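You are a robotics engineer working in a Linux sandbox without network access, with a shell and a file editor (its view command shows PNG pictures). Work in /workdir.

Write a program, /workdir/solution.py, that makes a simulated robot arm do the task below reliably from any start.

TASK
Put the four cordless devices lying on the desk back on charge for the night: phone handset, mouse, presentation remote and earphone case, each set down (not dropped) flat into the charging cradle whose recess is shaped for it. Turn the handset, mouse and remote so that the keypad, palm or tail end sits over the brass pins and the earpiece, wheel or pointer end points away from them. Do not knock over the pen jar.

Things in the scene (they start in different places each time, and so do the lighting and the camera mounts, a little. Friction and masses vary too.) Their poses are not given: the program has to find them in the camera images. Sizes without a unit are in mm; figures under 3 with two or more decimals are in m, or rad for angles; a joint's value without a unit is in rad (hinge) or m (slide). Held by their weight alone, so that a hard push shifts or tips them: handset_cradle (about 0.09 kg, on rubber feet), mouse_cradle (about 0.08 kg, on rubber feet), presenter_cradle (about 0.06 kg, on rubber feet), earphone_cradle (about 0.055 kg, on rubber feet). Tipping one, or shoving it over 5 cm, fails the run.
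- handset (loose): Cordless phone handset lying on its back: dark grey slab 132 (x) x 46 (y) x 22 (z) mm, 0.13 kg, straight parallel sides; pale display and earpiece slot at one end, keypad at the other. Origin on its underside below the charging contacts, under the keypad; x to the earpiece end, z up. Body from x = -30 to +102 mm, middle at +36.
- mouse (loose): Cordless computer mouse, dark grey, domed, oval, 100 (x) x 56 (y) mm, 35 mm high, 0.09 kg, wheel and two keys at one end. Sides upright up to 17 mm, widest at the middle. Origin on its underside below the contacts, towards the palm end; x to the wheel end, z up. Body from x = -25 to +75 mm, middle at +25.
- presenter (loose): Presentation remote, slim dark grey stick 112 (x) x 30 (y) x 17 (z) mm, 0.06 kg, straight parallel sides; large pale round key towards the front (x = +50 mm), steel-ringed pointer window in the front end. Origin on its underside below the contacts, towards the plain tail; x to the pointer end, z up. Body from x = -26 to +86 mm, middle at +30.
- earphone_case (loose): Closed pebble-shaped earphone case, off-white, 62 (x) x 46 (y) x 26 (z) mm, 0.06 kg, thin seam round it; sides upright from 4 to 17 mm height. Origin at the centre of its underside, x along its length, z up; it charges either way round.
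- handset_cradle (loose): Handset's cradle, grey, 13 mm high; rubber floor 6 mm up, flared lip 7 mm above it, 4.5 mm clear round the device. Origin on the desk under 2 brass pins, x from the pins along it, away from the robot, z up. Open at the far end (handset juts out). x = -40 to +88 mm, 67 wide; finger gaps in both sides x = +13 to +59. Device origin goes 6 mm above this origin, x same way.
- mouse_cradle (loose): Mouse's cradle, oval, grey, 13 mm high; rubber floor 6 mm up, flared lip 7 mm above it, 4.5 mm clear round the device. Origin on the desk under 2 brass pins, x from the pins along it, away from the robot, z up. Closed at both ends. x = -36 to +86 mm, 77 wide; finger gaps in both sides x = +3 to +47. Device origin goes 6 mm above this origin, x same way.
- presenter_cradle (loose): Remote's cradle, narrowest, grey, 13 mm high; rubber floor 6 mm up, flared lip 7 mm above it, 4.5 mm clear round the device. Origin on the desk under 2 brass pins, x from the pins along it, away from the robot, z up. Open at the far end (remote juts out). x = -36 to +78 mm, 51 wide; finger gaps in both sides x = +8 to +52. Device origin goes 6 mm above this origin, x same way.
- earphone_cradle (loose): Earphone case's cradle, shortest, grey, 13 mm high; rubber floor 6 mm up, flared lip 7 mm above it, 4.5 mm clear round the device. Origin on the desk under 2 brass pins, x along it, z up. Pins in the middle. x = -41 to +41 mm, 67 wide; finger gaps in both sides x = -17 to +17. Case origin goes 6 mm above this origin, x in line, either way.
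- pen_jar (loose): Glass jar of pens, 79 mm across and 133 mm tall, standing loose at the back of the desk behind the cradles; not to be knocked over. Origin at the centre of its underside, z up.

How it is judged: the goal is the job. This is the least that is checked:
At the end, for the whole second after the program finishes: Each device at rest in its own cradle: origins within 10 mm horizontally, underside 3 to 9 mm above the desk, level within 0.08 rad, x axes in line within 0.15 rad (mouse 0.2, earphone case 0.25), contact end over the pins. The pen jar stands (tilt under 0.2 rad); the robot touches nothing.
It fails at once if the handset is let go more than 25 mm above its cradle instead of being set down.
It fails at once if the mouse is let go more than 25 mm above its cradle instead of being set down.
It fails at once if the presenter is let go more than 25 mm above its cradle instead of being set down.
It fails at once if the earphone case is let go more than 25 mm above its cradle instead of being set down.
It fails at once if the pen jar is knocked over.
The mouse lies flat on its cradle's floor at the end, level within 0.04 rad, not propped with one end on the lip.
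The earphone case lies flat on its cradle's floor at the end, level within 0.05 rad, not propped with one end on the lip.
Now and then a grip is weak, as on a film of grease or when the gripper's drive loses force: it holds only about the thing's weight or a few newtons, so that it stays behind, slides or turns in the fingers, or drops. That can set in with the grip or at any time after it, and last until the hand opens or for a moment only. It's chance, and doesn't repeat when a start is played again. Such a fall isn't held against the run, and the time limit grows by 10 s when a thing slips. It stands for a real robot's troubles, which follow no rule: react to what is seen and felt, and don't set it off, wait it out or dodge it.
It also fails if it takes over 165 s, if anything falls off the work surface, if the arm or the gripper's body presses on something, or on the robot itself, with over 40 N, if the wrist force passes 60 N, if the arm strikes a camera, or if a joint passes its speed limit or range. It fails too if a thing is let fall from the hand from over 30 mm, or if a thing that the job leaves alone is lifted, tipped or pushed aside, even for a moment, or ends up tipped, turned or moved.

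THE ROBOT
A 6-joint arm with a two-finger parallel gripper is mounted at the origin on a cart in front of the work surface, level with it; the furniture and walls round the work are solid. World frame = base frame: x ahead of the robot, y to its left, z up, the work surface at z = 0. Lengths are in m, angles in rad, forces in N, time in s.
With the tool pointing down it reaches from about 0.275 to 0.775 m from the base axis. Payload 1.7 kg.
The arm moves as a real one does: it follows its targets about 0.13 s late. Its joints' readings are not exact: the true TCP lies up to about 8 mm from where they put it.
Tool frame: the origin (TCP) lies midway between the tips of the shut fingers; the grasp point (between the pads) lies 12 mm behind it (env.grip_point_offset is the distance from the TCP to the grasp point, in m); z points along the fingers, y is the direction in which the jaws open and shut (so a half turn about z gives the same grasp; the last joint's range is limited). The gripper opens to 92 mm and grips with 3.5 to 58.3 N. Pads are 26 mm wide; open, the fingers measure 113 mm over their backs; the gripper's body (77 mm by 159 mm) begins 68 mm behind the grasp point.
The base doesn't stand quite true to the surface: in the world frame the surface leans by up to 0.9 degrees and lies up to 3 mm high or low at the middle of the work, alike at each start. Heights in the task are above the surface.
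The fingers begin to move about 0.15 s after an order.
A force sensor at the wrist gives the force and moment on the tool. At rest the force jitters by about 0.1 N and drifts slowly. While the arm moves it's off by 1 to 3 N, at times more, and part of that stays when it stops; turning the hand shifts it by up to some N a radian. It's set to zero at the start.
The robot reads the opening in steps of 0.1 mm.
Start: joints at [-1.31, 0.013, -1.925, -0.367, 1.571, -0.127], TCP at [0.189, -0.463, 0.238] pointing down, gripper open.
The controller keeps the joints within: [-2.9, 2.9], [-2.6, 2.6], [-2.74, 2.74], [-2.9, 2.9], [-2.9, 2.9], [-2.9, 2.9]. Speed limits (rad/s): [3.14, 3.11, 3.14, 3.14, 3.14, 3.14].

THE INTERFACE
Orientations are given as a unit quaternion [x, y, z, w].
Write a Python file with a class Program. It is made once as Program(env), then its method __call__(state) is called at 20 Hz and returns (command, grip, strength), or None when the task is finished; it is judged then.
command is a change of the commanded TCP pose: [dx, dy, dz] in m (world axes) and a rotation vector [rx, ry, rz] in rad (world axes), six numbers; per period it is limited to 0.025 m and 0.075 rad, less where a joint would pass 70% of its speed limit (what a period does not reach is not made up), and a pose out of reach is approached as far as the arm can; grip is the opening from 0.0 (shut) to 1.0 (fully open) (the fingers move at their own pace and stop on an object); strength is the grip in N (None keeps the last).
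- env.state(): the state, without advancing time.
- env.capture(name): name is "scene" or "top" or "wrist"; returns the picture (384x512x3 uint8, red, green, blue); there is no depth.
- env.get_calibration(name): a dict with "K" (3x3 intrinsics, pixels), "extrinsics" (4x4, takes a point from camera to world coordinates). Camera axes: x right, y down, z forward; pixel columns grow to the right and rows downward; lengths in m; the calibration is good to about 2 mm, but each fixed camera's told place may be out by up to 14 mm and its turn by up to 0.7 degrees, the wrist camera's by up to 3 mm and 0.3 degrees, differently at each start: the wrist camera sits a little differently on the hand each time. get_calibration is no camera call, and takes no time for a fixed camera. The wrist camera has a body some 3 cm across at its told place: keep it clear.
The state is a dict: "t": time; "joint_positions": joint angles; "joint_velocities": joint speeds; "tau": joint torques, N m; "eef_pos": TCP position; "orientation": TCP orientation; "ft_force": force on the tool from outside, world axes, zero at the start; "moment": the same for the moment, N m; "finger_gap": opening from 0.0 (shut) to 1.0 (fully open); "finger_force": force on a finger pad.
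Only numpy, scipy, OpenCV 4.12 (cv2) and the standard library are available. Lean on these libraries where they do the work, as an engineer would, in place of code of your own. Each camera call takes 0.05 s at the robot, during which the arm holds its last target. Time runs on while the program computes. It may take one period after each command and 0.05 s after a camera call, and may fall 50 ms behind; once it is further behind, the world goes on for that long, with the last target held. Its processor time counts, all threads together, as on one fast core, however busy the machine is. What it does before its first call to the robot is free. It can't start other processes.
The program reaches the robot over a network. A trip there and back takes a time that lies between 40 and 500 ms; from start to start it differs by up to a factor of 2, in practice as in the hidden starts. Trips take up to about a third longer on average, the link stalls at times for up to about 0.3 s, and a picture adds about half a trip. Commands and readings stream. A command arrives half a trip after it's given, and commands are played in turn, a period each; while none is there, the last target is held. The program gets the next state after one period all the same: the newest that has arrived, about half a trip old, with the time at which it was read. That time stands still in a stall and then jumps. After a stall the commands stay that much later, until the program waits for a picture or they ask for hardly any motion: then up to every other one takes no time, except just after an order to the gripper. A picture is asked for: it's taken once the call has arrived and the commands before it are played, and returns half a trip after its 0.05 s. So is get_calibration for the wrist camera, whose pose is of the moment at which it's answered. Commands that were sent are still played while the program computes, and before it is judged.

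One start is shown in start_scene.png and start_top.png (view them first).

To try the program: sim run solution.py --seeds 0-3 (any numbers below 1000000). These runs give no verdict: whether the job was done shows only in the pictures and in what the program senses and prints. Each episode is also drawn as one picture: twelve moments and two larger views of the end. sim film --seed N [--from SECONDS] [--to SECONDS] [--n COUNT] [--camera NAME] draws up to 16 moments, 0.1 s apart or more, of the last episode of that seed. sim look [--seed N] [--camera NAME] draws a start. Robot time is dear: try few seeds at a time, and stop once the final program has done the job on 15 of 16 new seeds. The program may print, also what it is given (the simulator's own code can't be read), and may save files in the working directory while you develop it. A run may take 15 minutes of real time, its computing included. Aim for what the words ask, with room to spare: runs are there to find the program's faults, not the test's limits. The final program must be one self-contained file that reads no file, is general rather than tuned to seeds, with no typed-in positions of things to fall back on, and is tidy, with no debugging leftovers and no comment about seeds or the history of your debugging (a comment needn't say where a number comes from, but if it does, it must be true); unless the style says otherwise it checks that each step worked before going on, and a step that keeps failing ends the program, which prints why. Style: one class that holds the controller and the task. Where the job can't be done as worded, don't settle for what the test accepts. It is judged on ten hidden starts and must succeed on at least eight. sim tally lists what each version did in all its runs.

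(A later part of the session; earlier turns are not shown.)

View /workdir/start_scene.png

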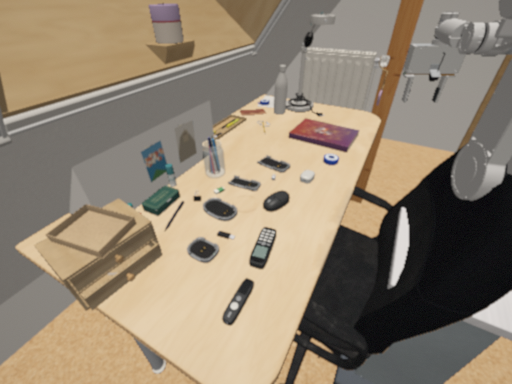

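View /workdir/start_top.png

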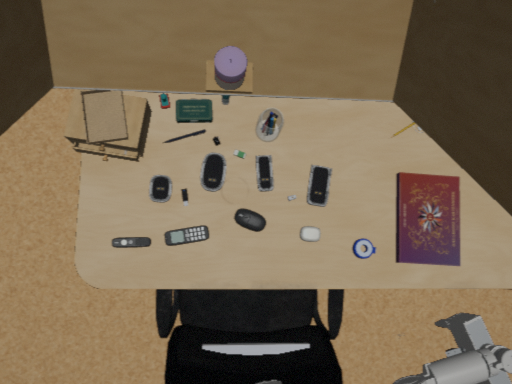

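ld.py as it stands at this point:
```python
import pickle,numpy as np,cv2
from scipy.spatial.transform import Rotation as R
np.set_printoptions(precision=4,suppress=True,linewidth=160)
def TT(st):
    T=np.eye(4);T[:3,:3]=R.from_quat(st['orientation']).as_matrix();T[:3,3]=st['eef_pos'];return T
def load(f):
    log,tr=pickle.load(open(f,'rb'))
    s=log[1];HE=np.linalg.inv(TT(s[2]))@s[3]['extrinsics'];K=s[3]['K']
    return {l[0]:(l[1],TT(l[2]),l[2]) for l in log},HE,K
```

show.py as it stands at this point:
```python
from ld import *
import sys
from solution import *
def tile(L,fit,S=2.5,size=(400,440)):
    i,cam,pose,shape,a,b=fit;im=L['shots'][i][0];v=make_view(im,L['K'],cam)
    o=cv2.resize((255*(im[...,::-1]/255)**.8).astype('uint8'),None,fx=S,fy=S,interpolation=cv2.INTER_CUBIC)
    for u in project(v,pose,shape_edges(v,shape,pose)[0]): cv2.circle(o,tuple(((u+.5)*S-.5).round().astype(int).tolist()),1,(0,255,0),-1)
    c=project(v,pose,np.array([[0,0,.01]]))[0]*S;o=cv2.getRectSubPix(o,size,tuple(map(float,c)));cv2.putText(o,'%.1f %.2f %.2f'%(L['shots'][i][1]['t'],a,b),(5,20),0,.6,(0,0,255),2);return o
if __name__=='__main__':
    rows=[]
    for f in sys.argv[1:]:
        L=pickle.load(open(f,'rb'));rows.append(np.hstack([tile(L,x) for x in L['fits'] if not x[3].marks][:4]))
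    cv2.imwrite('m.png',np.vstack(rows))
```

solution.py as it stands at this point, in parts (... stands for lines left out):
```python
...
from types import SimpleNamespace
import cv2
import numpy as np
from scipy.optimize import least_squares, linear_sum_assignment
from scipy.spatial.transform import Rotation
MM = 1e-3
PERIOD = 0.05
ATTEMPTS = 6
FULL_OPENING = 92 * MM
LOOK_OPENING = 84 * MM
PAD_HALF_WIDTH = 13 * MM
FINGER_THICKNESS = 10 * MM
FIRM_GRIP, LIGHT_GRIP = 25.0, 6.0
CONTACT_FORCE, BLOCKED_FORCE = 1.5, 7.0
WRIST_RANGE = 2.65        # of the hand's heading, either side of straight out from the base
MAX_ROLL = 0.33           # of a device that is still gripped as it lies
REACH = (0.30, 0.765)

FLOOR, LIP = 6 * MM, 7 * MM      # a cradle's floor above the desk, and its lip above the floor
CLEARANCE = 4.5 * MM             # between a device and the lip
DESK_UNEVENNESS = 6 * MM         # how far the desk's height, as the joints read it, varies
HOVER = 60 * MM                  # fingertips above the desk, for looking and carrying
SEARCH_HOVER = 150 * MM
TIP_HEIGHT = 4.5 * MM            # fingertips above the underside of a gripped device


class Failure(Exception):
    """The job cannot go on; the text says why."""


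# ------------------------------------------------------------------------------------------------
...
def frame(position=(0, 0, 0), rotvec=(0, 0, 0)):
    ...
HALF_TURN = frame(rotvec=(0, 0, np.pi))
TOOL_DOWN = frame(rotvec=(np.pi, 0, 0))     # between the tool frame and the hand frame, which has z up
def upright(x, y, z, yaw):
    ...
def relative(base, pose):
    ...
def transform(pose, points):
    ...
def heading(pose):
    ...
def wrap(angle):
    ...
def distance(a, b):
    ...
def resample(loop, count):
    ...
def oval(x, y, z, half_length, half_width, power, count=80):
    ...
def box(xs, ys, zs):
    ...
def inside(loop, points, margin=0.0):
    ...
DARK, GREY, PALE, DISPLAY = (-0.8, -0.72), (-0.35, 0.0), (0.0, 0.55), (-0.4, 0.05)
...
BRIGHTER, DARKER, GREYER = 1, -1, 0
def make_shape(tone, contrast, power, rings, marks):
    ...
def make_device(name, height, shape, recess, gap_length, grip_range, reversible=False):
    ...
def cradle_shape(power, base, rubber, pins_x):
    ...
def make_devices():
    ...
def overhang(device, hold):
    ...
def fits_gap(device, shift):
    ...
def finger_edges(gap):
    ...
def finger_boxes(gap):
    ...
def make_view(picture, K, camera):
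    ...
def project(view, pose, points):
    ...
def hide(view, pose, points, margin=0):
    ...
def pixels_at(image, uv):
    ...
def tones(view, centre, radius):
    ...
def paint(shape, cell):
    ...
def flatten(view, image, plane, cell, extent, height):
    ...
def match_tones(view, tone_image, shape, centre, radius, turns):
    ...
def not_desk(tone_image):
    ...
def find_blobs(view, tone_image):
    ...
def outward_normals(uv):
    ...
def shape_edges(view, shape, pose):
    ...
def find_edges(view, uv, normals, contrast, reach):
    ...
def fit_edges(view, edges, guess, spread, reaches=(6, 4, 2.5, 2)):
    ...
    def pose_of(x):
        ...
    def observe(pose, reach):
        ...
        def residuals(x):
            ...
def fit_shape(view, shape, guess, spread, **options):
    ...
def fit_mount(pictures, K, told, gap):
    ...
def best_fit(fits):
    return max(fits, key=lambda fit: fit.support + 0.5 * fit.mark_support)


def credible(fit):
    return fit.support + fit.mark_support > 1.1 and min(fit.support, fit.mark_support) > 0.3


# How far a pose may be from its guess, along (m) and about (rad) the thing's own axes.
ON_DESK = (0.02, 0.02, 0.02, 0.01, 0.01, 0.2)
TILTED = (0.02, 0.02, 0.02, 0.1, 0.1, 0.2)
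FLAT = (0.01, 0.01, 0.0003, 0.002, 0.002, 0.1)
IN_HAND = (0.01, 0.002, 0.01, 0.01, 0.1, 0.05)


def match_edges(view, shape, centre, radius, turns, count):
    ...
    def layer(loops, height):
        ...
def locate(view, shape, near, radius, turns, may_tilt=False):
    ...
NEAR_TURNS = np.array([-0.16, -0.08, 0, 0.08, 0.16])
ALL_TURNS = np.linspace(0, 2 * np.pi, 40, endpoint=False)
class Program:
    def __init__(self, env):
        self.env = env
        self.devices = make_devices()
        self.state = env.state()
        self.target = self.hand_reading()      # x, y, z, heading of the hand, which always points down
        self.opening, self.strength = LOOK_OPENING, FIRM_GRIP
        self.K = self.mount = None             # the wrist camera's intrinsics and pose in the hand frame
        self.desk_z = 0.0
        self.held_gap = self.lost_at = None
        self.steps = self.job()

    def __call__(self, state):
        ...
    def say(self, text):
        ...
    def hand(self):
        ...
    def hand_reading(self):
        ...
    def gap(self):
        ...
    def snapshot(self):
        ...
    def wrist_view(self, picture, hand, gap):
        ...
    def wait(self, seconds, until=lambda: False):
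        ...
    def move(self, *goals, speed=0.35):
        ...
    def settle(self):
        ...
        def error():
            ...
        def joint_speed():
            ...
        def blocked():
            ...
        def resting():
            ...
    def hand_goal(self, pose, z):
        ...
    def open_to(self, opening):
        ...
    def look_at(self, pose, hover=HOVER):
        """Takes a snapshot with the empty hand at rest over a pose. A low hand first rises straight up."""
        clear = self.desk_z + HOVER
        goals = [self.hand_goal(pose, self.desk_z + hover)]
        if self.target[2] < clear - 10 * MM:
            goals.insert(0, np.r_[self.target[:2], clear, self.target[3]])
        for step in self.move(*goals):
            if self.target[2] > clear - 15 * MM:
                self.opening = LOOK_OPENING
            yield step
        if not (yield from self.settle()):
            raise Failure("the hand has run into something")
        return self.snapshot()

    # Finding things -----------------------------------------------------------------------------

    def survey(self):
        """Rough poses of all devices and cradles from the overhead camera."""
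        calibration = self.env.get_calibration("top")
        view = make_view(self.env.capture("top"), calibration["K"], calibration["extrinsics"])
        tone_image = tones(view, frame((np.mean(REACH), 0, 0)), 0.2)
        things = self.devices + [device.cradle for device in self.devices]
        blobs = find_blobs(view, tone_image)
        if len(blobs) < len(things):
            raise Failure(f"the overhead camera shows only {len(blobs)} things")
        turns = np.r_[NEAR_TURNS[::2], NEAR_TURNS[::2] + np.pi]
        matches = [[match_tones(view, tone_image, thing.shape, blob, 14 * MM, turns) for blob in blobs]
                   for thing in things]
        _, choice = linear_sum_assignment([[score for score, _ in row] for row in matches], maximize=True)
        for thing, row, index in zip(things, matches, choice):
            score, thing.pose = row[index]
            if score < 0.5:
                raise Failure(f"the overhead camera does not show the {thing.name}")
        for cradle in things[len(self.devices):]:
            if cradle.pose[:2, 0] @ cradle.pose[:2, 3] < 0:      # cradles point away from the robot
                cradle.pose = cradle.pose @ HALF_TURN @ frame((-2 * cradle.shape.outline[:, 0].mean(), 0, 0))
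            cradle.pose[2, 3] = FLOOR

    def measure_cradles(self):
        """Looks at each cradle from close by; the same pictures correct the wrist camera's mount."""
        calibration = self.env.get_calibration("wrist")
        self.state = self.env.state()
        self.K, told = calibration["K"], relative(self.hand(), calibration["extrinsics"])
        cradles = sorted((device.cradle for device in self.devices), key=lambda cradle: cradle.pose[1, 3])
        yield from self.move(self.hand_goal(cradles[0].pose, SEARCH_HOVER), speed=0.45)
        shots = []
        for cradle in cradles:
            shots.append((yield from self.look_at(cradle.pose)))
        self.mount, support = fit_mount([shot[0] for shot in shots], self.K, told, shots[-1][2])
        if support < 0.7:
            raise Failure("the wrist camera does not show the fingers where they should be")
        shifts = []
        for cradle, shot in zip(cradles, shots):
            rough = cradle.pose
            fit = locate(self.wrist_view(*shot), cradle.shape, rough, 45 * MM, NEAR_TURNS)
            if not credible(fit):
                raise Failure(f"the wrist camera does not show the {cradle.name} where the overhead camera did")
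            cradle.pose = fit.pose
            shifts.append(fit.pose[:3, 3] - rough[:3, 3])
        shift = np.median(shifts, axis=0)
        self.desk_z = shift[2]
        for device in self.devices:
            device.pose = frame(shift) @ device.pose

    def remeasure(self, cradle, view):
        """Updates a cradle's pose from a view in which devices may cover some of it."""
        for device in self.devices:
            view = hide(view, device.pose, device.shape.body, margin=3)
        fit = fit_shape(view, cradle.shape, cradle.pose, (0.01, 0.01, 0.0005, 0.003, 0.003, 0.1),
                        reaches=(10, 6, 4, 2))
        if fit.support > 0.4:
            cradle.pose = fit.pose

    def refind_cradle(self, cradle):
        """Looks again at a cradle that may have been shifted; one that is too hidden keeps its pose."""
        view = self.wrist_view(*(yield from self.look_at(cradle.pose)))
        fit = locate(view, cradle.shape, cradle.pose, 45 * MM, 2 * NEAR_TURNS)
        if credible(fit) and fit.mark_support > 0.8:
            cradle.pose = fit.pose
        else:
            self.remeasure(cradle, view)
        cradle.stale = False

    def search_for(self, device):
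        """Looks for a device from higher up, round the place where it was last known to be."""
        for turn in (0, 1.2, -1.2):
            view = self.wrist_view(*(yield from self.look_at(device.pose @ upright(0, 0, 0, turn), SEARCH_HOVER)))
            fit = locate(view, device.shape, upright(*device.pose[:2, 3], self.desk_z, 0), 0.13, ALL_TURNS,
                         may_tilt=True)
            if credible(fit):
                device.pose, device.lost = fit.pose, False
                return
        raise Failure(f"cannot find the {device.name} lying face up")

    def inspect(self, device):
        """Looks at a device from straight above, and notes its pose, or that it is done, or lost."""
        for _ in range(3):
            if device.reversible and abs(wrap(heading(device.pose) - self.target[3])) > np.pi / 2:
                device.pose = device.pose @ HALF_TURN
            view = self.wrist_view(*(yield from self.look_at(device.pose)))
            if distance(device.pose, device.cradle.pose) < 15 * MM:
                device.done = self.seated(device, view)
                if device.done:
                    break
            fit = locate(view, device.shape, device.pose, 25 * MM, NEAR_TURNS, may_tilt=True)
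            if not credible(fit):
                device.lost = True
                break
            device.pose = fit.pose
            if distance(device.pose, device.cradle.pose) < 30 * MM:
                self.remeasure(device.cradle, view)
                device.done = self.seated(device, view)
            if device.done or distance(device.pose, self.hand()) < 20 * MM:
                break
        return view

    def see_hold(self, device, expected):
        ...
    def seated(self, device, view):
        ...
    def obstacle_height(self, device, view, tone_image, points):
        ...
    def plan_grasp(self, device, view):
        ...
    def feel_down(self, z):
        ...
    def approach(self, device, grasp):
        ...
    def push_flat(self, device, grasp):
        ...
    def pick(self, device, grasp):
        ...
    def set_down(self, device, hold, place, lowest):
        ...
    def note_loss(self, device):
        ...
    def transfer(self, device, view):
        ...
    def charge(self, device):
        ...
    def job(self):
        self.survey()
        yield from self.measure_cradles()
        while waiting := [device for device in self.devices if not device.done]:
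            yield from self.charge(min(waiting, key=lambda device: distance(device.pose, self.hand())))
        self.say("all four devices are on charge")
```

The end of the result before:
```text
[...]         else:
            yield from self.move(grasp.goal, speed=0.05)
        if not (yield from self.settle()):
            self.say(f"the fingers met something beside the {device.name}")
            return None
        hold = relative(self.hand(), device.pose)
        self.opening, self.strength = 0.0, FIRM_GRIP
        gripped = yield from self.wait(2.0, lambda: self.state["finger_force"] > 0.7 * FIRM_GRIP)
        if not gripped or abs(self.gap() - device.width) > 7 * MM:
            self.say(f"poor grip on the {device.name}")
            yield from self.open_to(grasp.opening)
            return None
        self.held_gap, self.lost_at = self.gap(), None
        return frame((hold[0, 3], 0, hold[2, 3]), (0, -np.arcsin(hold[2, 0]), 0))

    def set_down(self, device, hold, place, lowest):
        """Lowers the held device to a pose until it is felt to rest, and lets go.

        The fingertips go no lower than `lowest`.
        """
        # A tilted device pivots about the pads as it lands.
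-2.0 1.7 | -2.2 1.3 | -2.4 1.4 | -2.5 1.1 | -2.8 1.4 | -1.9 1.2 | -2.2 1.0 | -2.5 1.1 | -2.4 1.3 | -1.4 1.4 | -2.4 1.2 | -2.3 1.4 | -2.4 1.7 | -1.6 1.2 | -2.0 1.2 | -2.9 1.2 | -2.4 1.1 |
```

```bash
cd /workdir; mkdir -p looks; for s in $(seq 100 139); do f=$(sim look --seed $s --camera top | awk '{print $2}'); mv $f looks/$s.png; done
cat > t5.py <<'E'
from ld import *
import glob
from solution import *
import solution
cals=[pickle.load(open(f,'rb'))['top'][1] for f in sorted(glob.glob('d/r_*'))];print(np.ptp([c['extrinsics'][:3,3] for c in cals],axis=0))
st=pickle.load(open(glob.glob('d/r_*')[0],'rb'))['tr'][0][0]
class Env:
    def state(s): return st
    def capture(s,n): return s.im
    def get_calibration(s,n): return cals[0]
lsa=solution.linear_sum_assignment
def spy(S,maximize):
    S=np.array(S);r,c=lsa(-S);mg=[]
    for i in r:
        S2=S.copy();S2[i,c[i]]=-9;a,b=lsa(-S2);mg.append(S[r,c].sum()-S2[a,b].sum())
    print(S.shape[1],'min score %.2f'%S[r,c].min(),np.round(mg,2),end=' ');return r,c
solution.linear_sum_assignment=spy
for f in sorted(glob.glob('looks/*')):
    e=Env();e.im=cv2.imread(f)[...,::-1].copy();P=Program(e);P.survey();T=P.devices+[d.cradle for d in P.devices]
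    print(f[6:9],[int(np.degrees(heading(x.pose))) for x in T],'dev x<%.2f cr x %.2f-%.2f'%(max(x.pose[0,3] for x in T[:4]),min(x.pose[0,3] for x in T[4:]),max(x.pose[0,3] for x in T[4:])))
E
python3 t5.py
```

```text
[0.0301 0.0259 0.0447]
13 min score 0.89 [0.23 0.05 0.18 0.41 0.07 0.05 0.12 0.12] 100 [99, 138, 110, -59, 28, 20, 38, 23] dev x<0.54 cr x 0.41-0.70
9 min score 0.86 [0.43 0.05 0.22 0.27 0.07 0.05 0.18 0.21] 101 [91, 82, 96, -88, 4, 6, 3, 7] dev x<0.48 cr x 0.59-0.64
9 min score 0.57 [0.4  0.09 0.23 0.1  0.07 0.07 0.15 0.18] 102 [81, 93, 83, -61, 2, 0, -5, -4] dev x<0.49 cr x 0.60-0.64
10 min score 0.93 [0.39 0.06 0.21 0.4  0.07 0.06 0.16 0.15] 103 [104, 96, 99, 70, -3, -12, -1, 2] dev x<0.46 cr x 0.56-0.64
9 min score 0.81 [0.41 0.07 0.2  0.23 0.08 0.07 0.2  0.19] 104 [71, 85, 90, 88, -7, 8, 4, -10] dev x<0.49 cr x 0.61-0.66
9 min score 0.93 [0.44 0.04 0.22 0.37 0.08 0.04 0.22 0.23] 105 [91, 91, 101, -89, -6, 3, 0, 0] dev x<0.46 cr x 0.60-0.65
10 min score 0.88 [0.41 0.08 0.21 0.31 0.08 0.08 0.2  0.19] 106 [85, 73, 68, 68, -13, -10, -5, -5] dev x<0.45 cr x 0.58-0.64
9 min score 0.89 [0.43 0.07 0.21 0.34 0.07 0.07 0.18 0.21] 107 [100, 112, 77, 112, -9, -1, 2, -7] dev x<0.45 cr x 0.60-0.63
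9 min score 0.85 [0.36 0.08 0.22 0.4  0.07 0.07 0.16 0.18] 108 [80, 104, 89, 74, 3, -6, -10, 5] dev x<0.48 cr x 0.60-0.65
10 min score 0.91 [0.37 0.05 0.19 0.48 0.08 0.05 0.16 0.15] 109 [79, 87, 89, 101, -7, -5, -7, -7] dev x<0.47 cr x 0.56-0.63
9 min score 0.83 [0.34 0.08 0.2  0.28 0.07 0.07 0.17 0.16] 110 [87, 95, 76, 91, 0, -7, -6, 8] dev x<0.46 cr x 0.57-0.63
9 min score 0.85 [0.33 0.08 0.21 0.25 0.08 0.08 0.16 0.17] 111 [97, 110, 99, -70, 9, -1, -6, -5] dev x<0.44 cr x 0.59-0.64
10 min score 0.92 [0.42 0.05 0.22 0.4  0.08 0.05 0.2  0.2 ] 112 [67, 79, 104, -90, -11, 0, -11, 5] dev x<0.45 cr x 0.59-0.63
Traceback (most recent call last):
  File "/workdir/t5.py", line 19, in <module>
    e=Env();e.im=cv2.imread(f)[...,::-1].copy();P=Program(e);P.survey();T=P.devices+[d.cradle for d in P.devices]
                                                             ~~~~~~~~^^
  File "/workdir/solution.py", line 603, in survey
    raise Failure(f"the overhead camera shows only {len(blobs)} things")
solution.Failure: the overhead camera shows only 7 things
```

```bash
cd /workdir; cat > t6.py <<'E'
from ld import *
import glob,sys
from solution import *
c=pickle.load(open(sorted(glob.glob('d/r_*'))[0],'rb'))['top'][1];t=[]
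for s in sys.argv[1:]:
    im=cv2.imread('looks/%s.png'%s)[...,::-1].copy();v=make_view(im,c['K'],c['extrinsics']);ti=tones(v,frame((.53,0,0)),.2)
    t.append(np.hstack([im[...,::-1],np.dstack([not_desk(ti)*255]*3),np.dstack([(ti[...,1]-ti[...,0])*400+128]*3).clip(0,255)]).astype('uint8')[60:320])
cv2.imwrite('m.png',cv2.resize(np.vstack(t),None,fx=1.3,fy=1.3))
E
python3 t6.py 100 102 113 103; python3 -c "
import cv2,numpy as np
I=[cv2.imread('looks/%d.png'%s)[80:300,60:460] for s in range(100,140)]
cv2.imwrite('m2.png',np.vstack([np.hstack(I[i:i+5]) for i in range(0,40,5)]))"
```

View /workdir/m.png

View /workdir/m2.png

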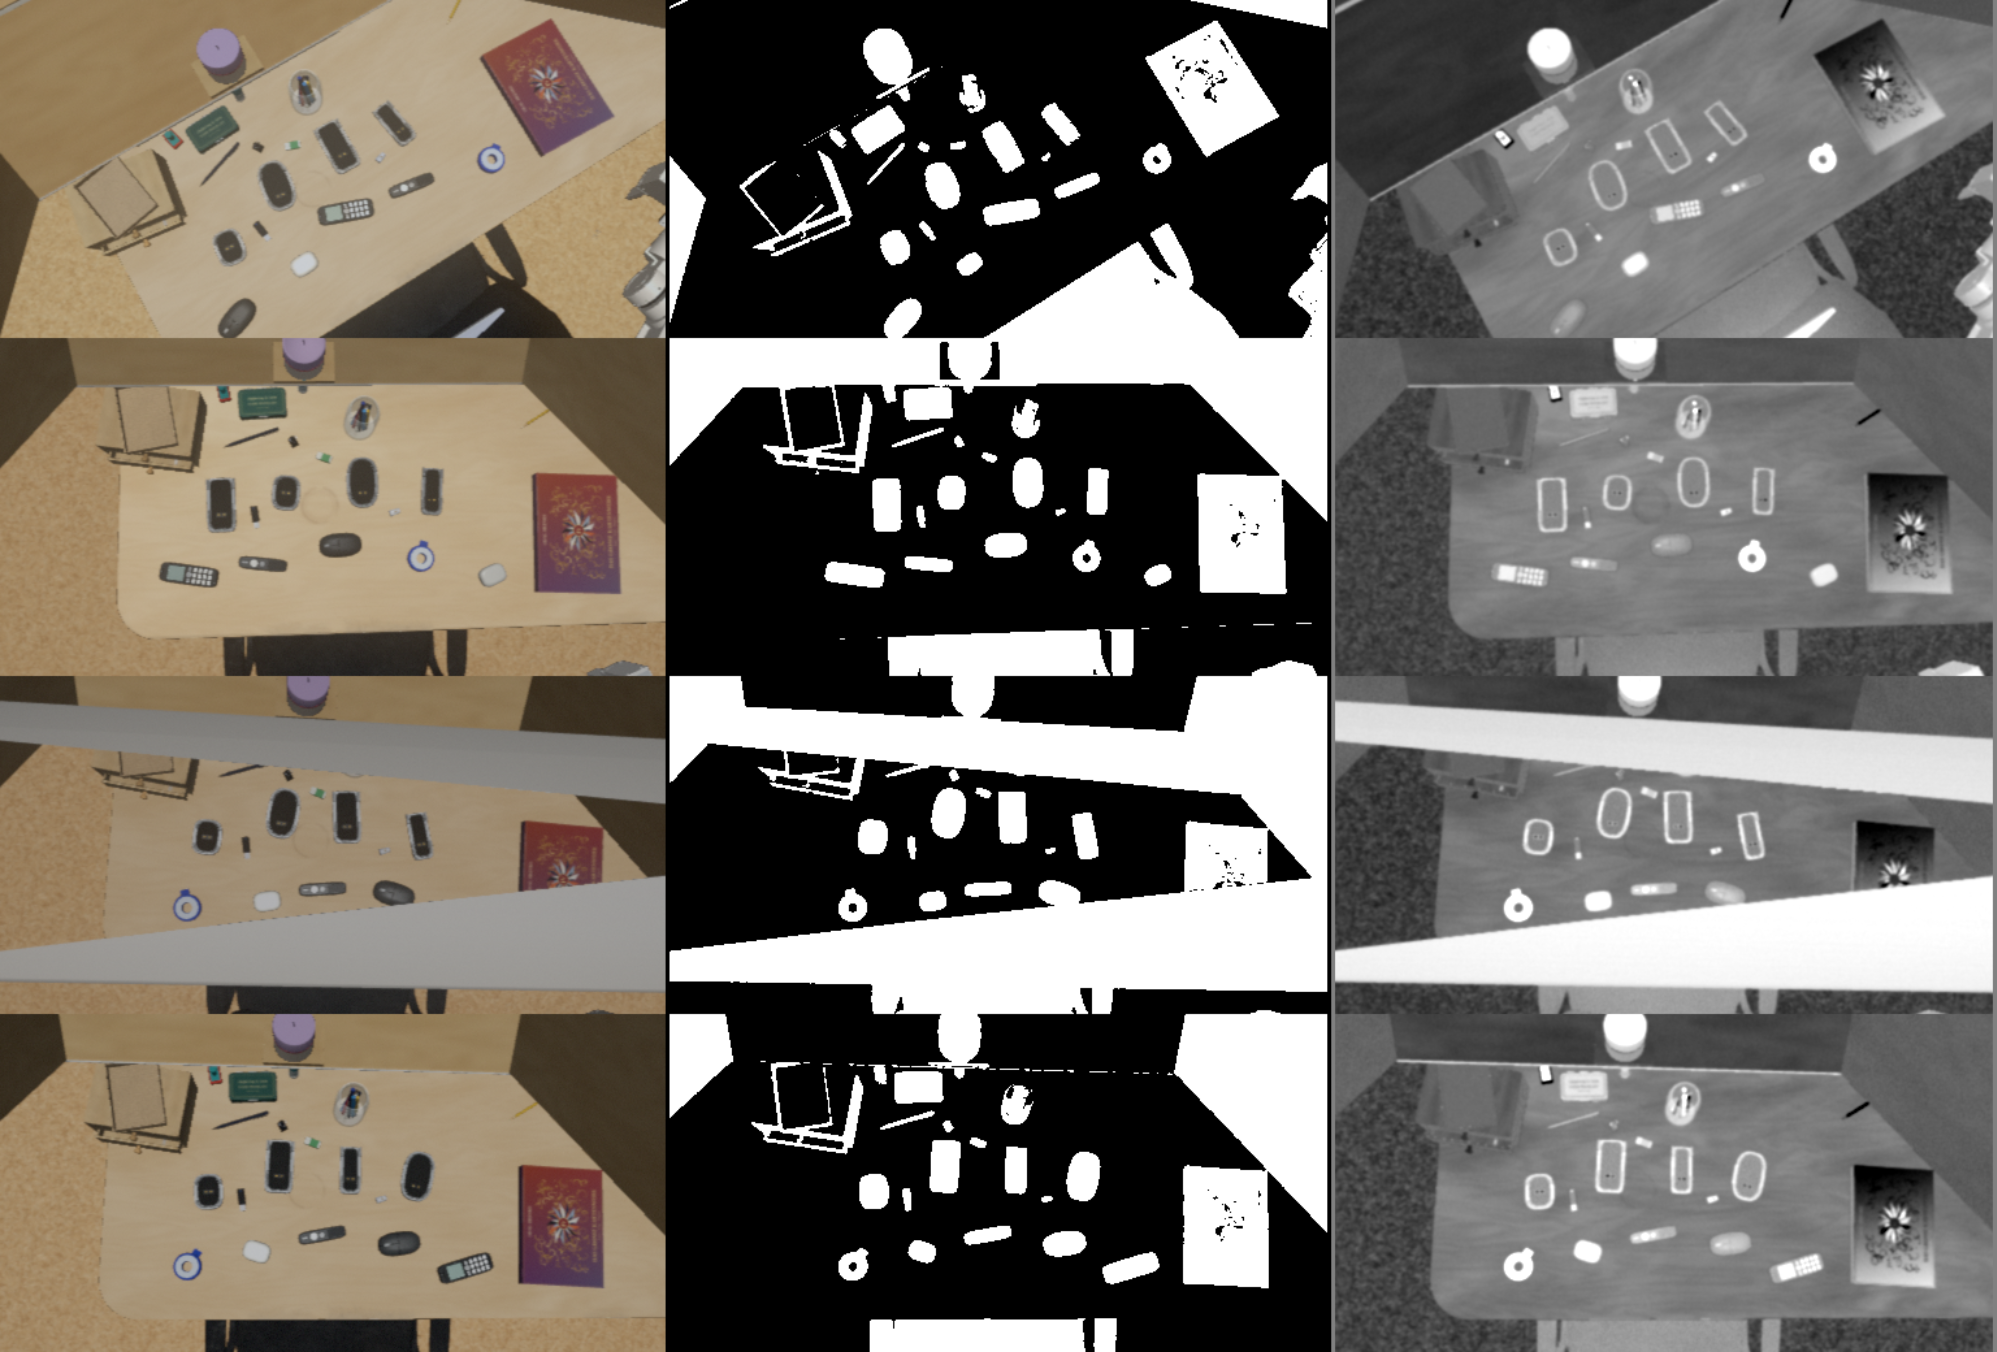

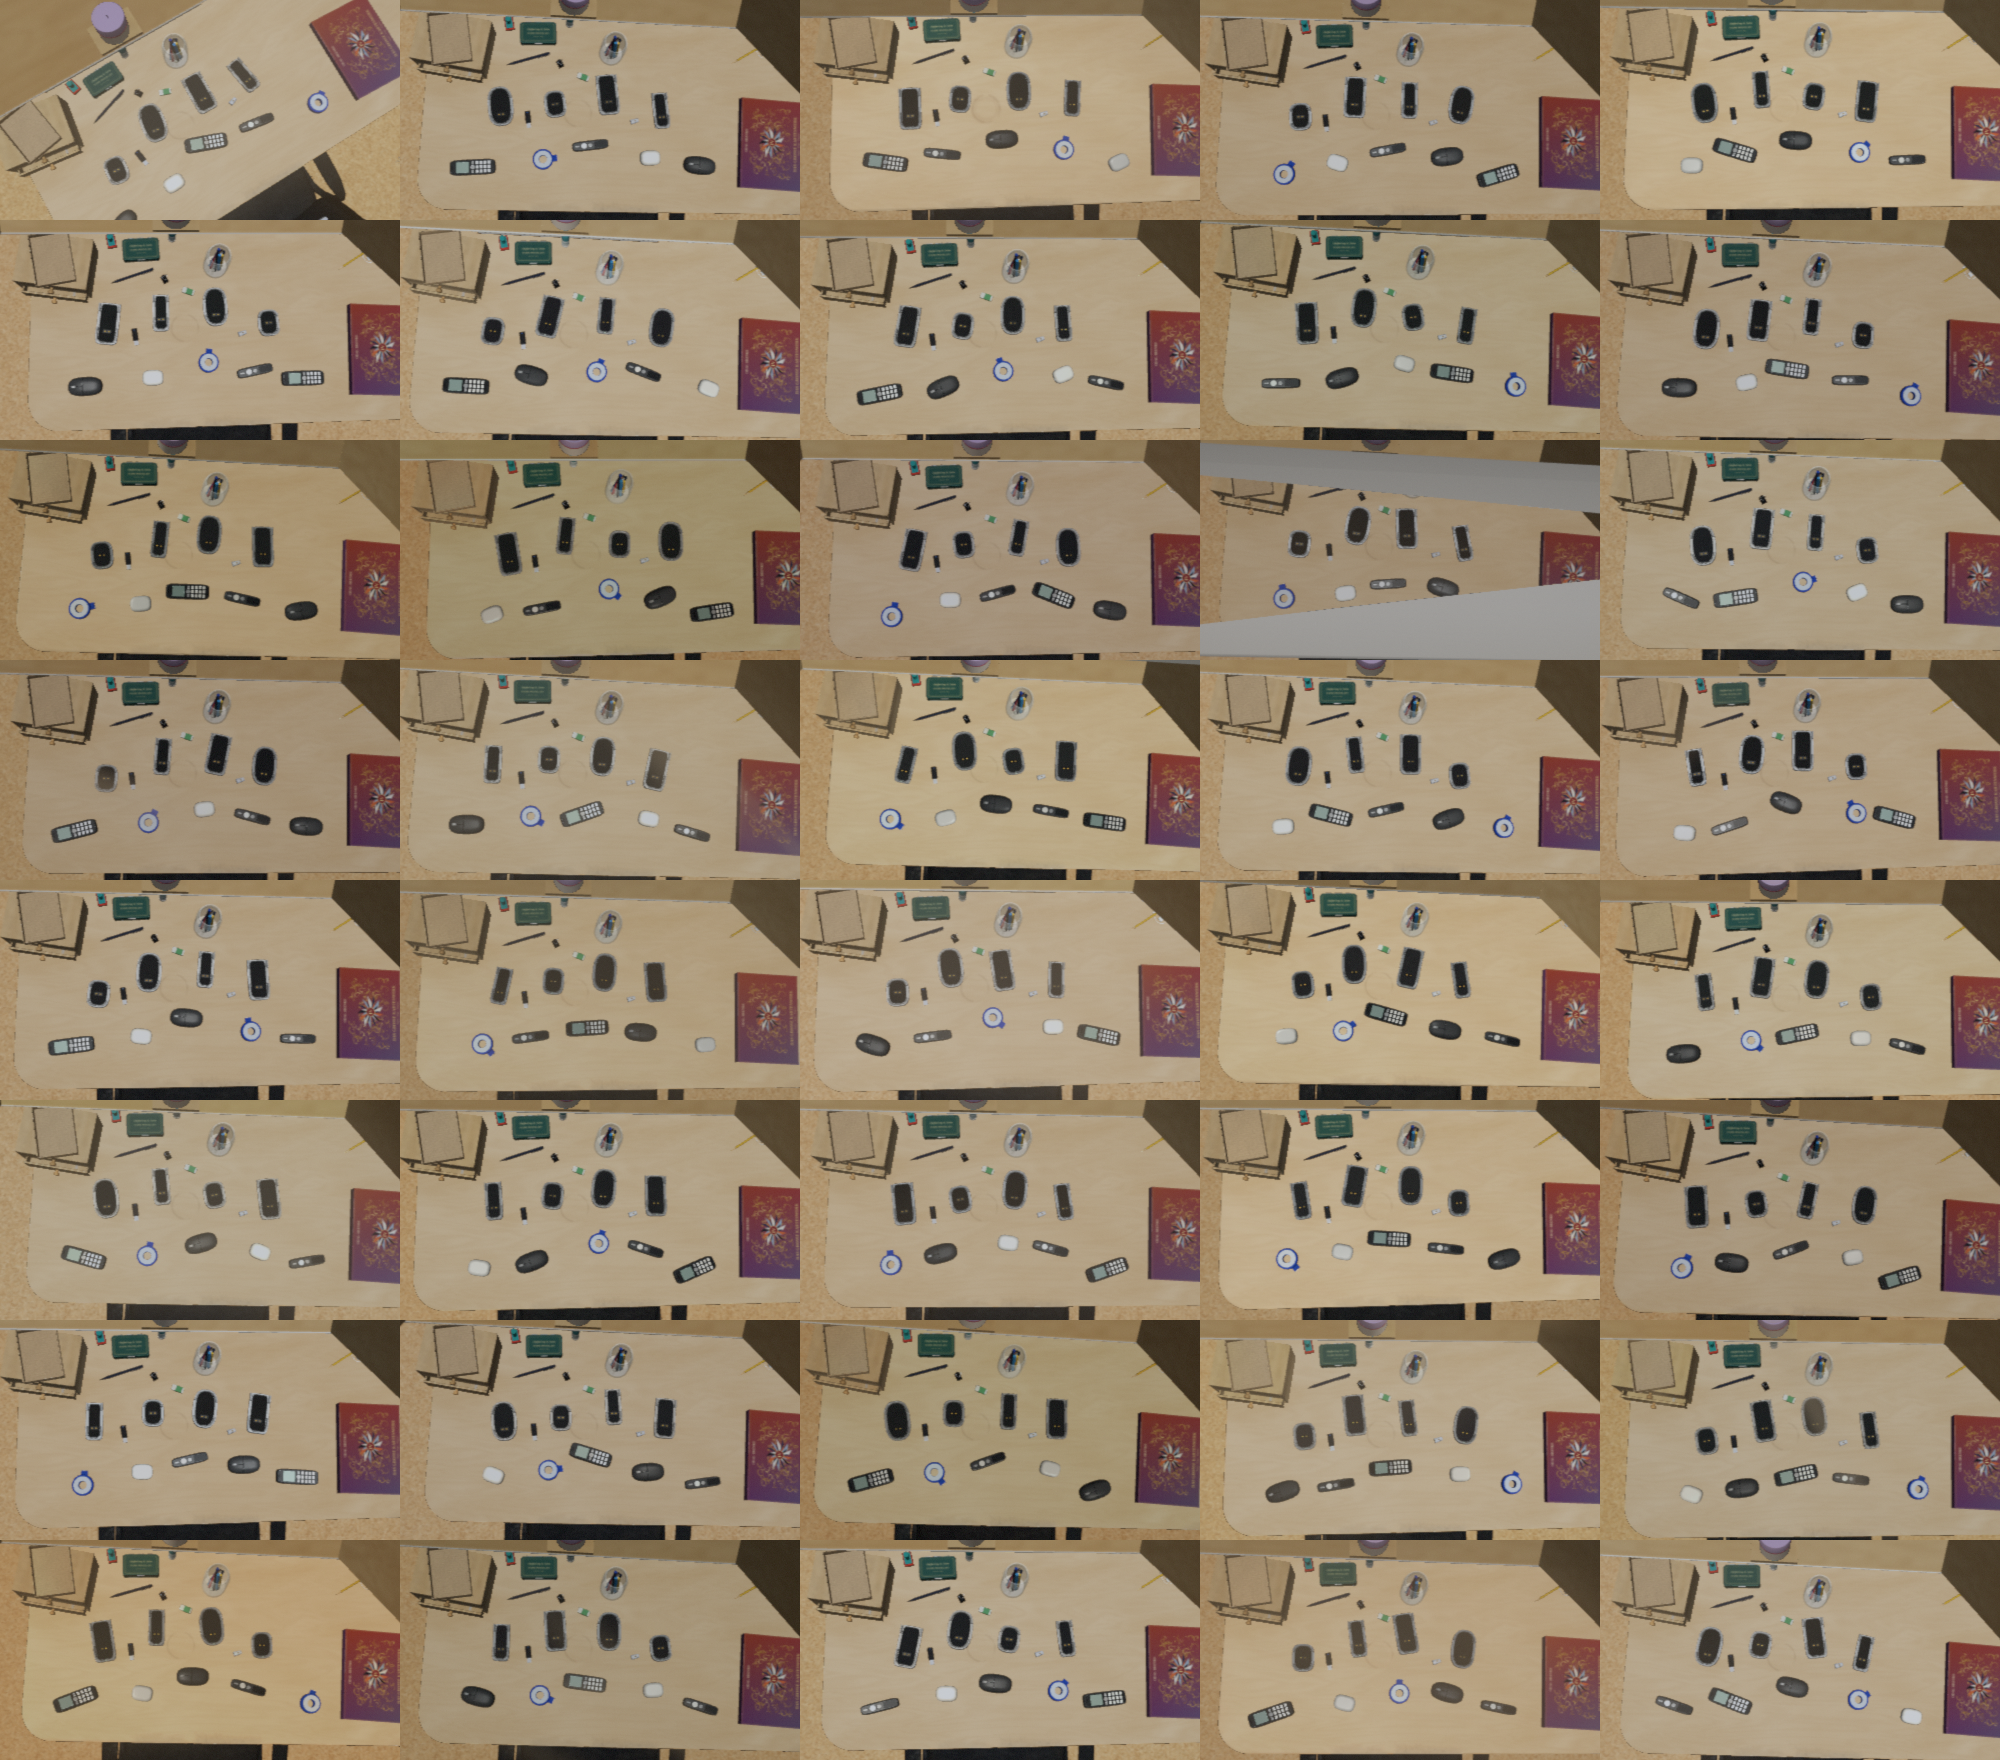

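```bash
cd /workdir; python3 - <<'E'
s=open('solution.py').read()
def rep(a,b):
    global s
    assert a in s,a
    s=s.replace(a,b)
def sub(a,b,new):
    global s
    i=s.index(a);j=s.index(b,i);s=s[:i]+new+s[j:]
rep("SEARCH_HOVER = 150 * MM\n","SEARCH_HOVER = 150 * MM\nSWEEP_HOVER, SWEEP_RADIUS, SWEEP_BEARING = 200 * MM, 0.62, 0.72     # an arc from which the work area is seen\n")
sub("    def survey(","    def remeasure(",'''    def survey(self):
        """Rough poses of all devices and cradles from the overhead camera. Tells whether it shows them all."""
        calibration = self.env.get_calibration("top")
        view = make_view(self.env.capture("top"), calibration["K"], calibration["extrinsics"])
        tone_image = tones(view, frame((np.mean(REACH), 0, 0)), 0.2)
        things, blobs = self.devices + self.cradles, find_blobs(view, tone_image)
        if len(blobs) < len(things):
            return False
        turns = np.r_[NEAR_TURNS[::2], NEAR_TURNS[::2] + np.pi]
        matches = [[match_tones(view, tone_image, thing.shape, blob, 14 * MM, turns) for blob in blobs]
                   for thing in things]
        _, choice = linear_sum_assignment([[score for score, _ in row] for row in matches], maximize=True)
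        for thing, row, index in zip(things, matches, choice):
            score, thing.pose = row[index]
            if score < (0.85 if thing.shape.marks else 0.45):
                return False
        for cradle in self.cradles:
            if cradle.pose[:2, 0] @ cradle.pose[:2, 3] < 0:      # cradles point away from the robot
                cradle.pose = cradle.pose @ HALF_TURN @ frame((-2 * cradle.shape.outline[:, 0].mean(), 0, 0))
            cradle.pose[2, 3] = FLOOR
        return True

    def sweep(self, things):
        """Finds things with the wrist camera alone, by looking over the whole work area."""
        self.say("looking over the desk with the wrist camera")
        fits = {thing.name: [] for thing in things}
        for bearing in np.linspace(-SWEEP_BEARING, SWEEP_BEARING, 7):
            wanted = [thing for thing in things if not any(certain(fit) for fit in fits[thing.name])]
            if not wanted:
                break
            spot = upright(0, 0, self.desk_z, bearing) @ frame((SWEEP_RADIUS, 0, 0))
            view = self.wrist_view(*(yield from self.look_at(spot, SWEEP_HOVER)))
            for thing in wanted:
                is_cradle = thing.shape.tone is GREY
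                fits[thing.name].append(locate(
                    view, thing.shape, spot @ frame((-0.03, 0, FLOOR * is_cradle)), 0.13,
                    ALL_TURNS[np.cos(ALL_TURNS) > 0.3] if is_cradle else ALL_TURNS, may_tilt=len(things) == 1))
        for thing in things:
            fit = best_fit(fits[thing.name])
            if not credible(fit):
                raise Failure(f"cannot find the {thing.name} lying face up")
            thing.pose = fit.pose

    def measure_cradles(self):
        """Looks at each cradle from close by and tells whether all were there.

        The same pictures correct the wrist camera's mount and the devices' rough poses.
        """
        cradles = sorted(self.cradles, key=lambda cradle: distance(cradle.pose, self.hand()))
        shots = []
        for cradle in cradles:
            shots.append((yield from self.look_at(cradle.pose)))
        self.mount, support = fit_mount([shot[0] for shot in shots], self.K, self.mount, shots[-1][2])
        if support < 0.7:
            raise Failure("the wrist camera does not show the fingers where they should be")
        shifts = []
        for cradle, shot in zip(cradles, shots):
            fit = locate(self.wrist_view(*shot), cradle.shape, cradle.pose, 45 * MM, NEAR_TURNS)
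            if not credible(fit):
                return False
            shifts.append(fit.pose[:3, 3] - cradle.pose[:3, 3])
            cradle.pose = fit.pose
        self.desk_z = np.median([cradle.pose[2, 3] for cradle in cradles]) - FLOOR
        for device in self.devices:
            device.pose = frame(np.median(shifts, axis=0)) @ device.pose
        return True

''')
sub("    def search_for(","    def inspect(",'''    def search_for(self, device):
        """Looks for a device from higher up: round where it was last known to be, and then everywhere."""
        device.lost = False
        for turn in (0, 1.2):
            view = self.wrist_view(*(yield from self.look_at(device.pose @ upright(0, 0, 0, turn), SEARCH_HOVER)))
            fit = locate(view, device.shape, upright(*device.pose[:2, 3], self.desk_z, 0), 0.13, ALL_TURNS,
                         may_tilt=True)
            if credible(fit):
                device.pose = fit.pose
                return
        yield from self.sweep([device])

''')
rep('''        self.survey()
        yield from self.measure_cradles()
''','''        calibration = self.env.get_calibration("wrist")
        self.state = self.env.state()
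        self.K, self.mount = calibration["K"], relative(self.hand(), calibration["extrinsics"])
        if not (self.survey() and (yield from self.measure_cradles())):
            yield from self.sweep(self.devices + self.cradles)
            if not (yield from self.measure_cradles()):
                raise Failure("cannot make out all four cradles")
''')
rep("        self.state = env.state()\n","        self.cradles = [device.cradle for device in self.devices]\n        self.state = env.state()\n")
rep('''        """Takes a snapshot with the empty hand at rest over a pose. A low hand first rises straight up."""
''','''        """Takes a snapshot with the empty hand at rest over a pose, keeping clear of things on the way."""
''')
rep('''            goals.insert(0, np.r_[self.target[:2], clear, self.target[3]])
''','''            goals.insert(0, np.r_[self.target[:2], clear, self.target[3]])
        elif self.target[2] > self.desk_z + SEARCH_HOVER + 10 * MM and hover < SEARCH_HOVER:
            goals.insert(0, self.hand_goal(pose, self.desk_z + SEARCH_HOVER))
''')
rep("# How far a pose may be","def certain(fit):\n    return fit.support > 0.75 and fit.support + fit.mark_support > 1.7\n\n\n# How far a pose may be")
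open('solution.py','w').write(s)
s=open('t5.py').read().replace("P.survey();T=","ok=P.survey()\n    if not ok: print(f,'FALLBACK');continue\n    T=").replace("'min score %.2f'%S[r,c].min()","'min score %.2f case %.2f'%(np.delete(S[r,c],3).min(),S[3,c[3]])")
open('t5.py','w').write(s)
E
python3 t5.py
cat > t7.py <<'E'
from show import *
import glob
D=make_devices()
class Env:
    def state(s): return s.st
for f in sorted(glob.glob('d/p2_*')):
    V,HE,K=load(f);im,T,st=V['open'];e=Env();e.st=st;P=Program(e);P.K=K;P.mount=TOOL_DOWN@HE;v=P.wrist_view(im,P.hand(),.092)
    m=(im[...,2].astype(int)-im[...,0]>60)
    print(m.sum(),[ '%s %.2f %.2f'%(d.name[:4],g.support,g.mark_support) for d in D for g in [locate(v,d.shape,upright(.56,-.05,-.006,0),.13,ALL_TURNS,True)]])
E
python3 t7.py
```

```text
[0.0301 0.0259 0.0447]
13 min score 0.94 case 0.89 [0.23 0.05 0.18 0.41 0.07 0.05 0.12 0.12] 100 [99, 138, 110, -59, 28, 20, 38, 23] dev x<0.54 cr x 0.41-0.70
9 min score 0.95 case 0.86 [0.43 0.05 0.22 0.27 0.07 0.05 0.18 0.21] 101 [91, 82, 96, -88, 4, 6, 3, 7] dev x<0.48 cr x 0.59-0.64
9 min score 0.95 case 0.57 [0.4  0.09 0.23 0.1  0.07 0.07 0.15 0.18] 102 [81, 93, 83, -61, 2, 0, -5, -4] dev x<0.49 cr x 0.60-0.64
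10 min score 0.93 case 0.93 [0.39 0.06 0.21 0.4  0.07 0.06 0.16 0.15] 103 [104, 96, 99, 70, -3, -12, -1, 2] dev x<0.46 cr x 0.56-0.64
9 min score 0.96 case 0.81 [0.41 0.07 0.2  0.23 0.08 0.07 0.2  0.19] 104 [71, 85, 90, 88, -7, 8, 4, -10] dev x<0.49 cr x 0.61-0.66
9 min score 0.93 case 0.93 [0.44 0.04 0.22 0.37 0.08 0.04 0.22 0.23] 105 [91, 91, 101, -89, -6, 3, 0, 0] dev x<0.46 cr x 0.60-0.65
10 min score 0.95 case 0.88 [0.41 0.08 0.21 0.31 0.08 0.08 0.2  0.19] 106 [85, 73, 68, 68, -13, -10, -5, -5] dev x<0.45 cr x 0.58-0.64
9 min score 0.95 case 0.89 [0.43 0.07 0.21 0.34 0.07 0.07 0.18 0.21] 107 [100, 112, 77, 112, -9, -1, 2, -7] dev x<0.45 cr x 0.60-0.63
9 min score 0.95 case 0.85 [0.36 0.08 0.22 0.4  0.07 0.07 0.16 0.18] 108 [80, 104, 89, 74, 3, -6, -10, 5] dev x<0.48 cr x 0.60-0.65
10 min score 0.91 case 0.94 [0.37 0.05 0.19 0.48 0.08 0.05 0.16 0.15] 109 [79, 87, 89, 101, -7, -5, -7, -7] dev x<0.47 cr x 0.56-0.63
9 min score 0.94 case 0.83 [0.34 0.08 0.2  0.28 0.07 0.07 0.17 0.16] 110 [87, 95, 76, 91, 0, -7, -6, 8] dev x<0.46 cr x 0.57-0.63
9 min score 0.92 case 0.85 [0.33 0.08 0.21 0.25 0.08 0.08 0.16 0.17] 111 [97, 110, 99, -70, 9, -1, -6, -5] dev x<0.44 cr x 0.59-0.64
10 min score 0.95 case 0.92 [0.42 0.05 0.22 0.4  0.08 0.05 0.2  0.2 ] 112 [67, 79, 104, -90, -11, 0, -11, 5] dev x<0.45 cr x 0.59-0.63
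looks/113.png FALLBACK
9 min score 0.91 case 0.91 [0.55 0.04 0.21 0.35 0.08 0.04 0.2  0.21] 114 [97, 89, 65, -70, -7, 4, -5, 3] dev x<0.45 cr x 0.58-0.66
9 min score 0.94 case 0.90 [0.46 0.05 0.21 0.24 0.07 0.05 0.21 0.19] 115 [103, 85, 74, -81, -12, -8, -4, -3] dev x<0.46 cr x 0.56-0.64
9 min score 0.93 case 0.90 [0.59 0.05 0.21 0.27 0.08 0.05 0.21 0.22] 116 [108, 89, 72, -102, -13, -5, -2, -2] dev x<0.45 cr x 0.59-0.63
9 min score 0.93 case 0.85 [0.34 0.08 0.2  0.32 0.07 0.07 0.17 0.17] 117 [81, 82, 79, 101, -4, 3, -12, 4] dev x<0.48 cr x 0.61-0.64
9 min score 0.95 case 0.89 [0.45 0.07 0.21 0.43 0.07 0.07 0.21 0.2 ] 118 [74, 106, 101, 92, 0, -5, 6, 1] dev x<0.46 cr x 0.56-0.64
9 min score 0.92 case 0.91 [0.43 0.05 0.25 0.39 0.08 0.05 0.21 0.23] 119 [74, 67, 107, -96, 0, -6, 9, 1] dev x<0.48 cr x 0.59-0.65
9 min score 0.92 case 0.93 [0.51 0.04 0.2  0.41 0.07 0.04 0.2  0.24] 120 [95, 83, 88, -97, 2, -3, -5, -4] dev x<0.50 cr x 0.57-0.65
9 min score 0.93 case 0.71 [0.34 0.08 0.22 0.11 0.07 0.07 0.16 0.17] 121 [92, 85, 96, -86, 3, -5, -11, -3] dev x<0.47 cr x 0.61-0.64
9 min score 0.94 case 0.91 [0.41 0.06 0.24 0.3  0.08 0.06 0.19 0.22] 122 [76, 71, 96, -89, 8, 6, -2, 5] dev x<0.47 cr x 0.58-0.65
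9 min score 0.94 case 0.76 [0.34 0.08 0.2  0.16 0.07 0.07 0.17 0.15] 123 [73, 79, 76, 90, -13, 0, 5, 8] dev x<0.51 cr x 0.60-0.66
10 min score 0.96 case 0.80 [0.39 0.08 0.19 0.2  0.07 0.07 0.13 0.13] 124 [100, 93, 74, -89, -8, -8, 7, 7] dev x<0.45 cr x 0.56-0.64
9 min score 0.93 case 0.90 [0.54 0.06 0.2  0.28 0.08 0.06 0.2  0.21] 125 [73, 105, 98, -111, 3, 7, 3, 6] dev x<0.48 cr x 0.62-0.66
9 min score 0.93 case 0.84 [0.35 0.08 0.2  0.28 0.07 0.07 0.19 0.18] 126 [111, 109, 71, 81, 0, -7, 3, -4] dev x<0.46 cr x 0.62-0.65
9 min score 0.94 case 0.91 [0.4  0.08 0.22 0.37 0.08 0.08 0.19 0.2 ] 127 [107, 102, 74, -99, 5, -6, 6, 9] dev x<0.48 cr x 0.61-0.64
9 min score 0.95 case 0.84 [0.36 0.07 0.2  0.3  0.07 0.07 0.17 0.17] 128 [85, 105, 83, -101, -9, -3, 9, -1] dev x<0.50 cr x 0.60-0.67
9 min score 0.93 case 0.80 [0.35 0.08 0.2  0.26 0.07 0.07 0.2  0.19] 129 [105, 80, 108, -80, 4, -11, -13, 6] dev x<0.46 cr x 0.60-0.62
9 min score 0.80 case 0.95 [0.54 0.03 0.22 0.42 0.08 0.03 0.21 0.23] looks/130.png FALLBACK
9 min score 0.94 case 0.87 [0.46 0.05 0.19 0.29 0.07 0.05 0.19 0.22] 131 [71, 92, 96, 68, -5, 3, 2, 0] dev x<0.51 cr x 0.61-0.66
9 min score 0.95 case 0.81 [0.35 0.08 0.21 0.18 0.07 0.07 0.16 0.19] 132 [104, 106, 108, -105, -2, 8, -3, 0] dev x<0.49 cr x 0.61-0.65
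9 min score 0.94 case 0.81 [0.36 0.08 0.22 0.38 0.07 0.07 0.17 0.18] 133 [93, 106, 98, -88, 5, -11, 5, 6] dev x<0.47 cr x 0.57-0.64
9 min score 0.96 case 0.84 [0.42 0.09 0.21 0.38 0.07 0.07 0.18 0.19] 134 [101, 96, 82, 71, 8, 4, 5, 10] dev x<0.45 cr x 0.55-0.63
9 min score 0.94 case 0.84 [0.38 0.09 0.19 0.37 0.07 0.07 0.18 0.15] 135 [109, 88, 72, 78, 9, 4, 0, -1] dev x<0.50 cr x 0.59-0.66
9 min score 0.96 case 0.85 [0.45 0.07 0.2  0.24 0.07 0.07 0.19 0.2 ] 136 [81, 74, 71, 93, 3, -1, -1, 0] dev x<0.48 cr x 0.59-0.66
9 min score 0.94 case 0.90 [0.39 0.05 0.22 0.4  0.08 0.05 0.18 0.21] 137 [95, 83, 103, 88, -11, -8, 5, -10] dev x<0.48 cr x 0.61-0.65
9 min score 0.96 case 0.86 [0.41 0.08 0.2  0.2  0.07 0.07 0.19 0.18] 138 [108, 74, 77, -105, 8, -9, 6, 1] dev x<0.45 cr x 0.56-0.64
10 min score 0.95 case 0.89 [0.45 0.06 0.22 0.35 0.08 0.06 0.2  0.2 ] 139 [67, 74, 70, -102, 6, -12, -13, -10] dev x<0.47 cr x 0.58-0.63
313 ['hand 0.33 0.00', 'mous 0.98 0.00', 'remo 0.21 0.15', 'earp 0.57 0.57']
823 ['hand 1.00 1.00', 'mous 0.45 0.50', 'remo 0.55 0.16', 'earp 0.61 0.61']
0 ['hand 1.00 0.86', 'mous 0.55 0.33', 'remo 1.00 1.00', 'earp 0.65 0.65']
0 ['hand 1.00 0.72', 'mous 0.25 0.50', 'remo 1.00 1.00', 'earp 0.60 0.60']
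1611 ['hand 0.56 0.00', 'mous 1.00 1.00', 'remo 0.17 0.30', 'earp 0.55 0.55']
0 ['hand 0.64 0.21', 'mous 1.00 1.00', 'remo 0.59 0.12', 'earp 1.00 1.00']
1067 ['hand 0.51 0.00', 'mous 0.17 0.58', 'remo 0.31 0.12', 'earp 1.00 1.00']
1014 ['hand 0.47 0.05', 'mous 0.86 0.00', 'remo 0.21 0.10', 'earp 0.64 0.64']
0 ['hand 0.35 0.28', 'mous 0.99 0.92', 'remo 1.00 1.00', 'earp 0.64 0.64']
778 ['hand 1.00 1.00', 'mous 0.38 0.89', 'remo 0.60 0.35', 'earp 0.75 0.75']
```

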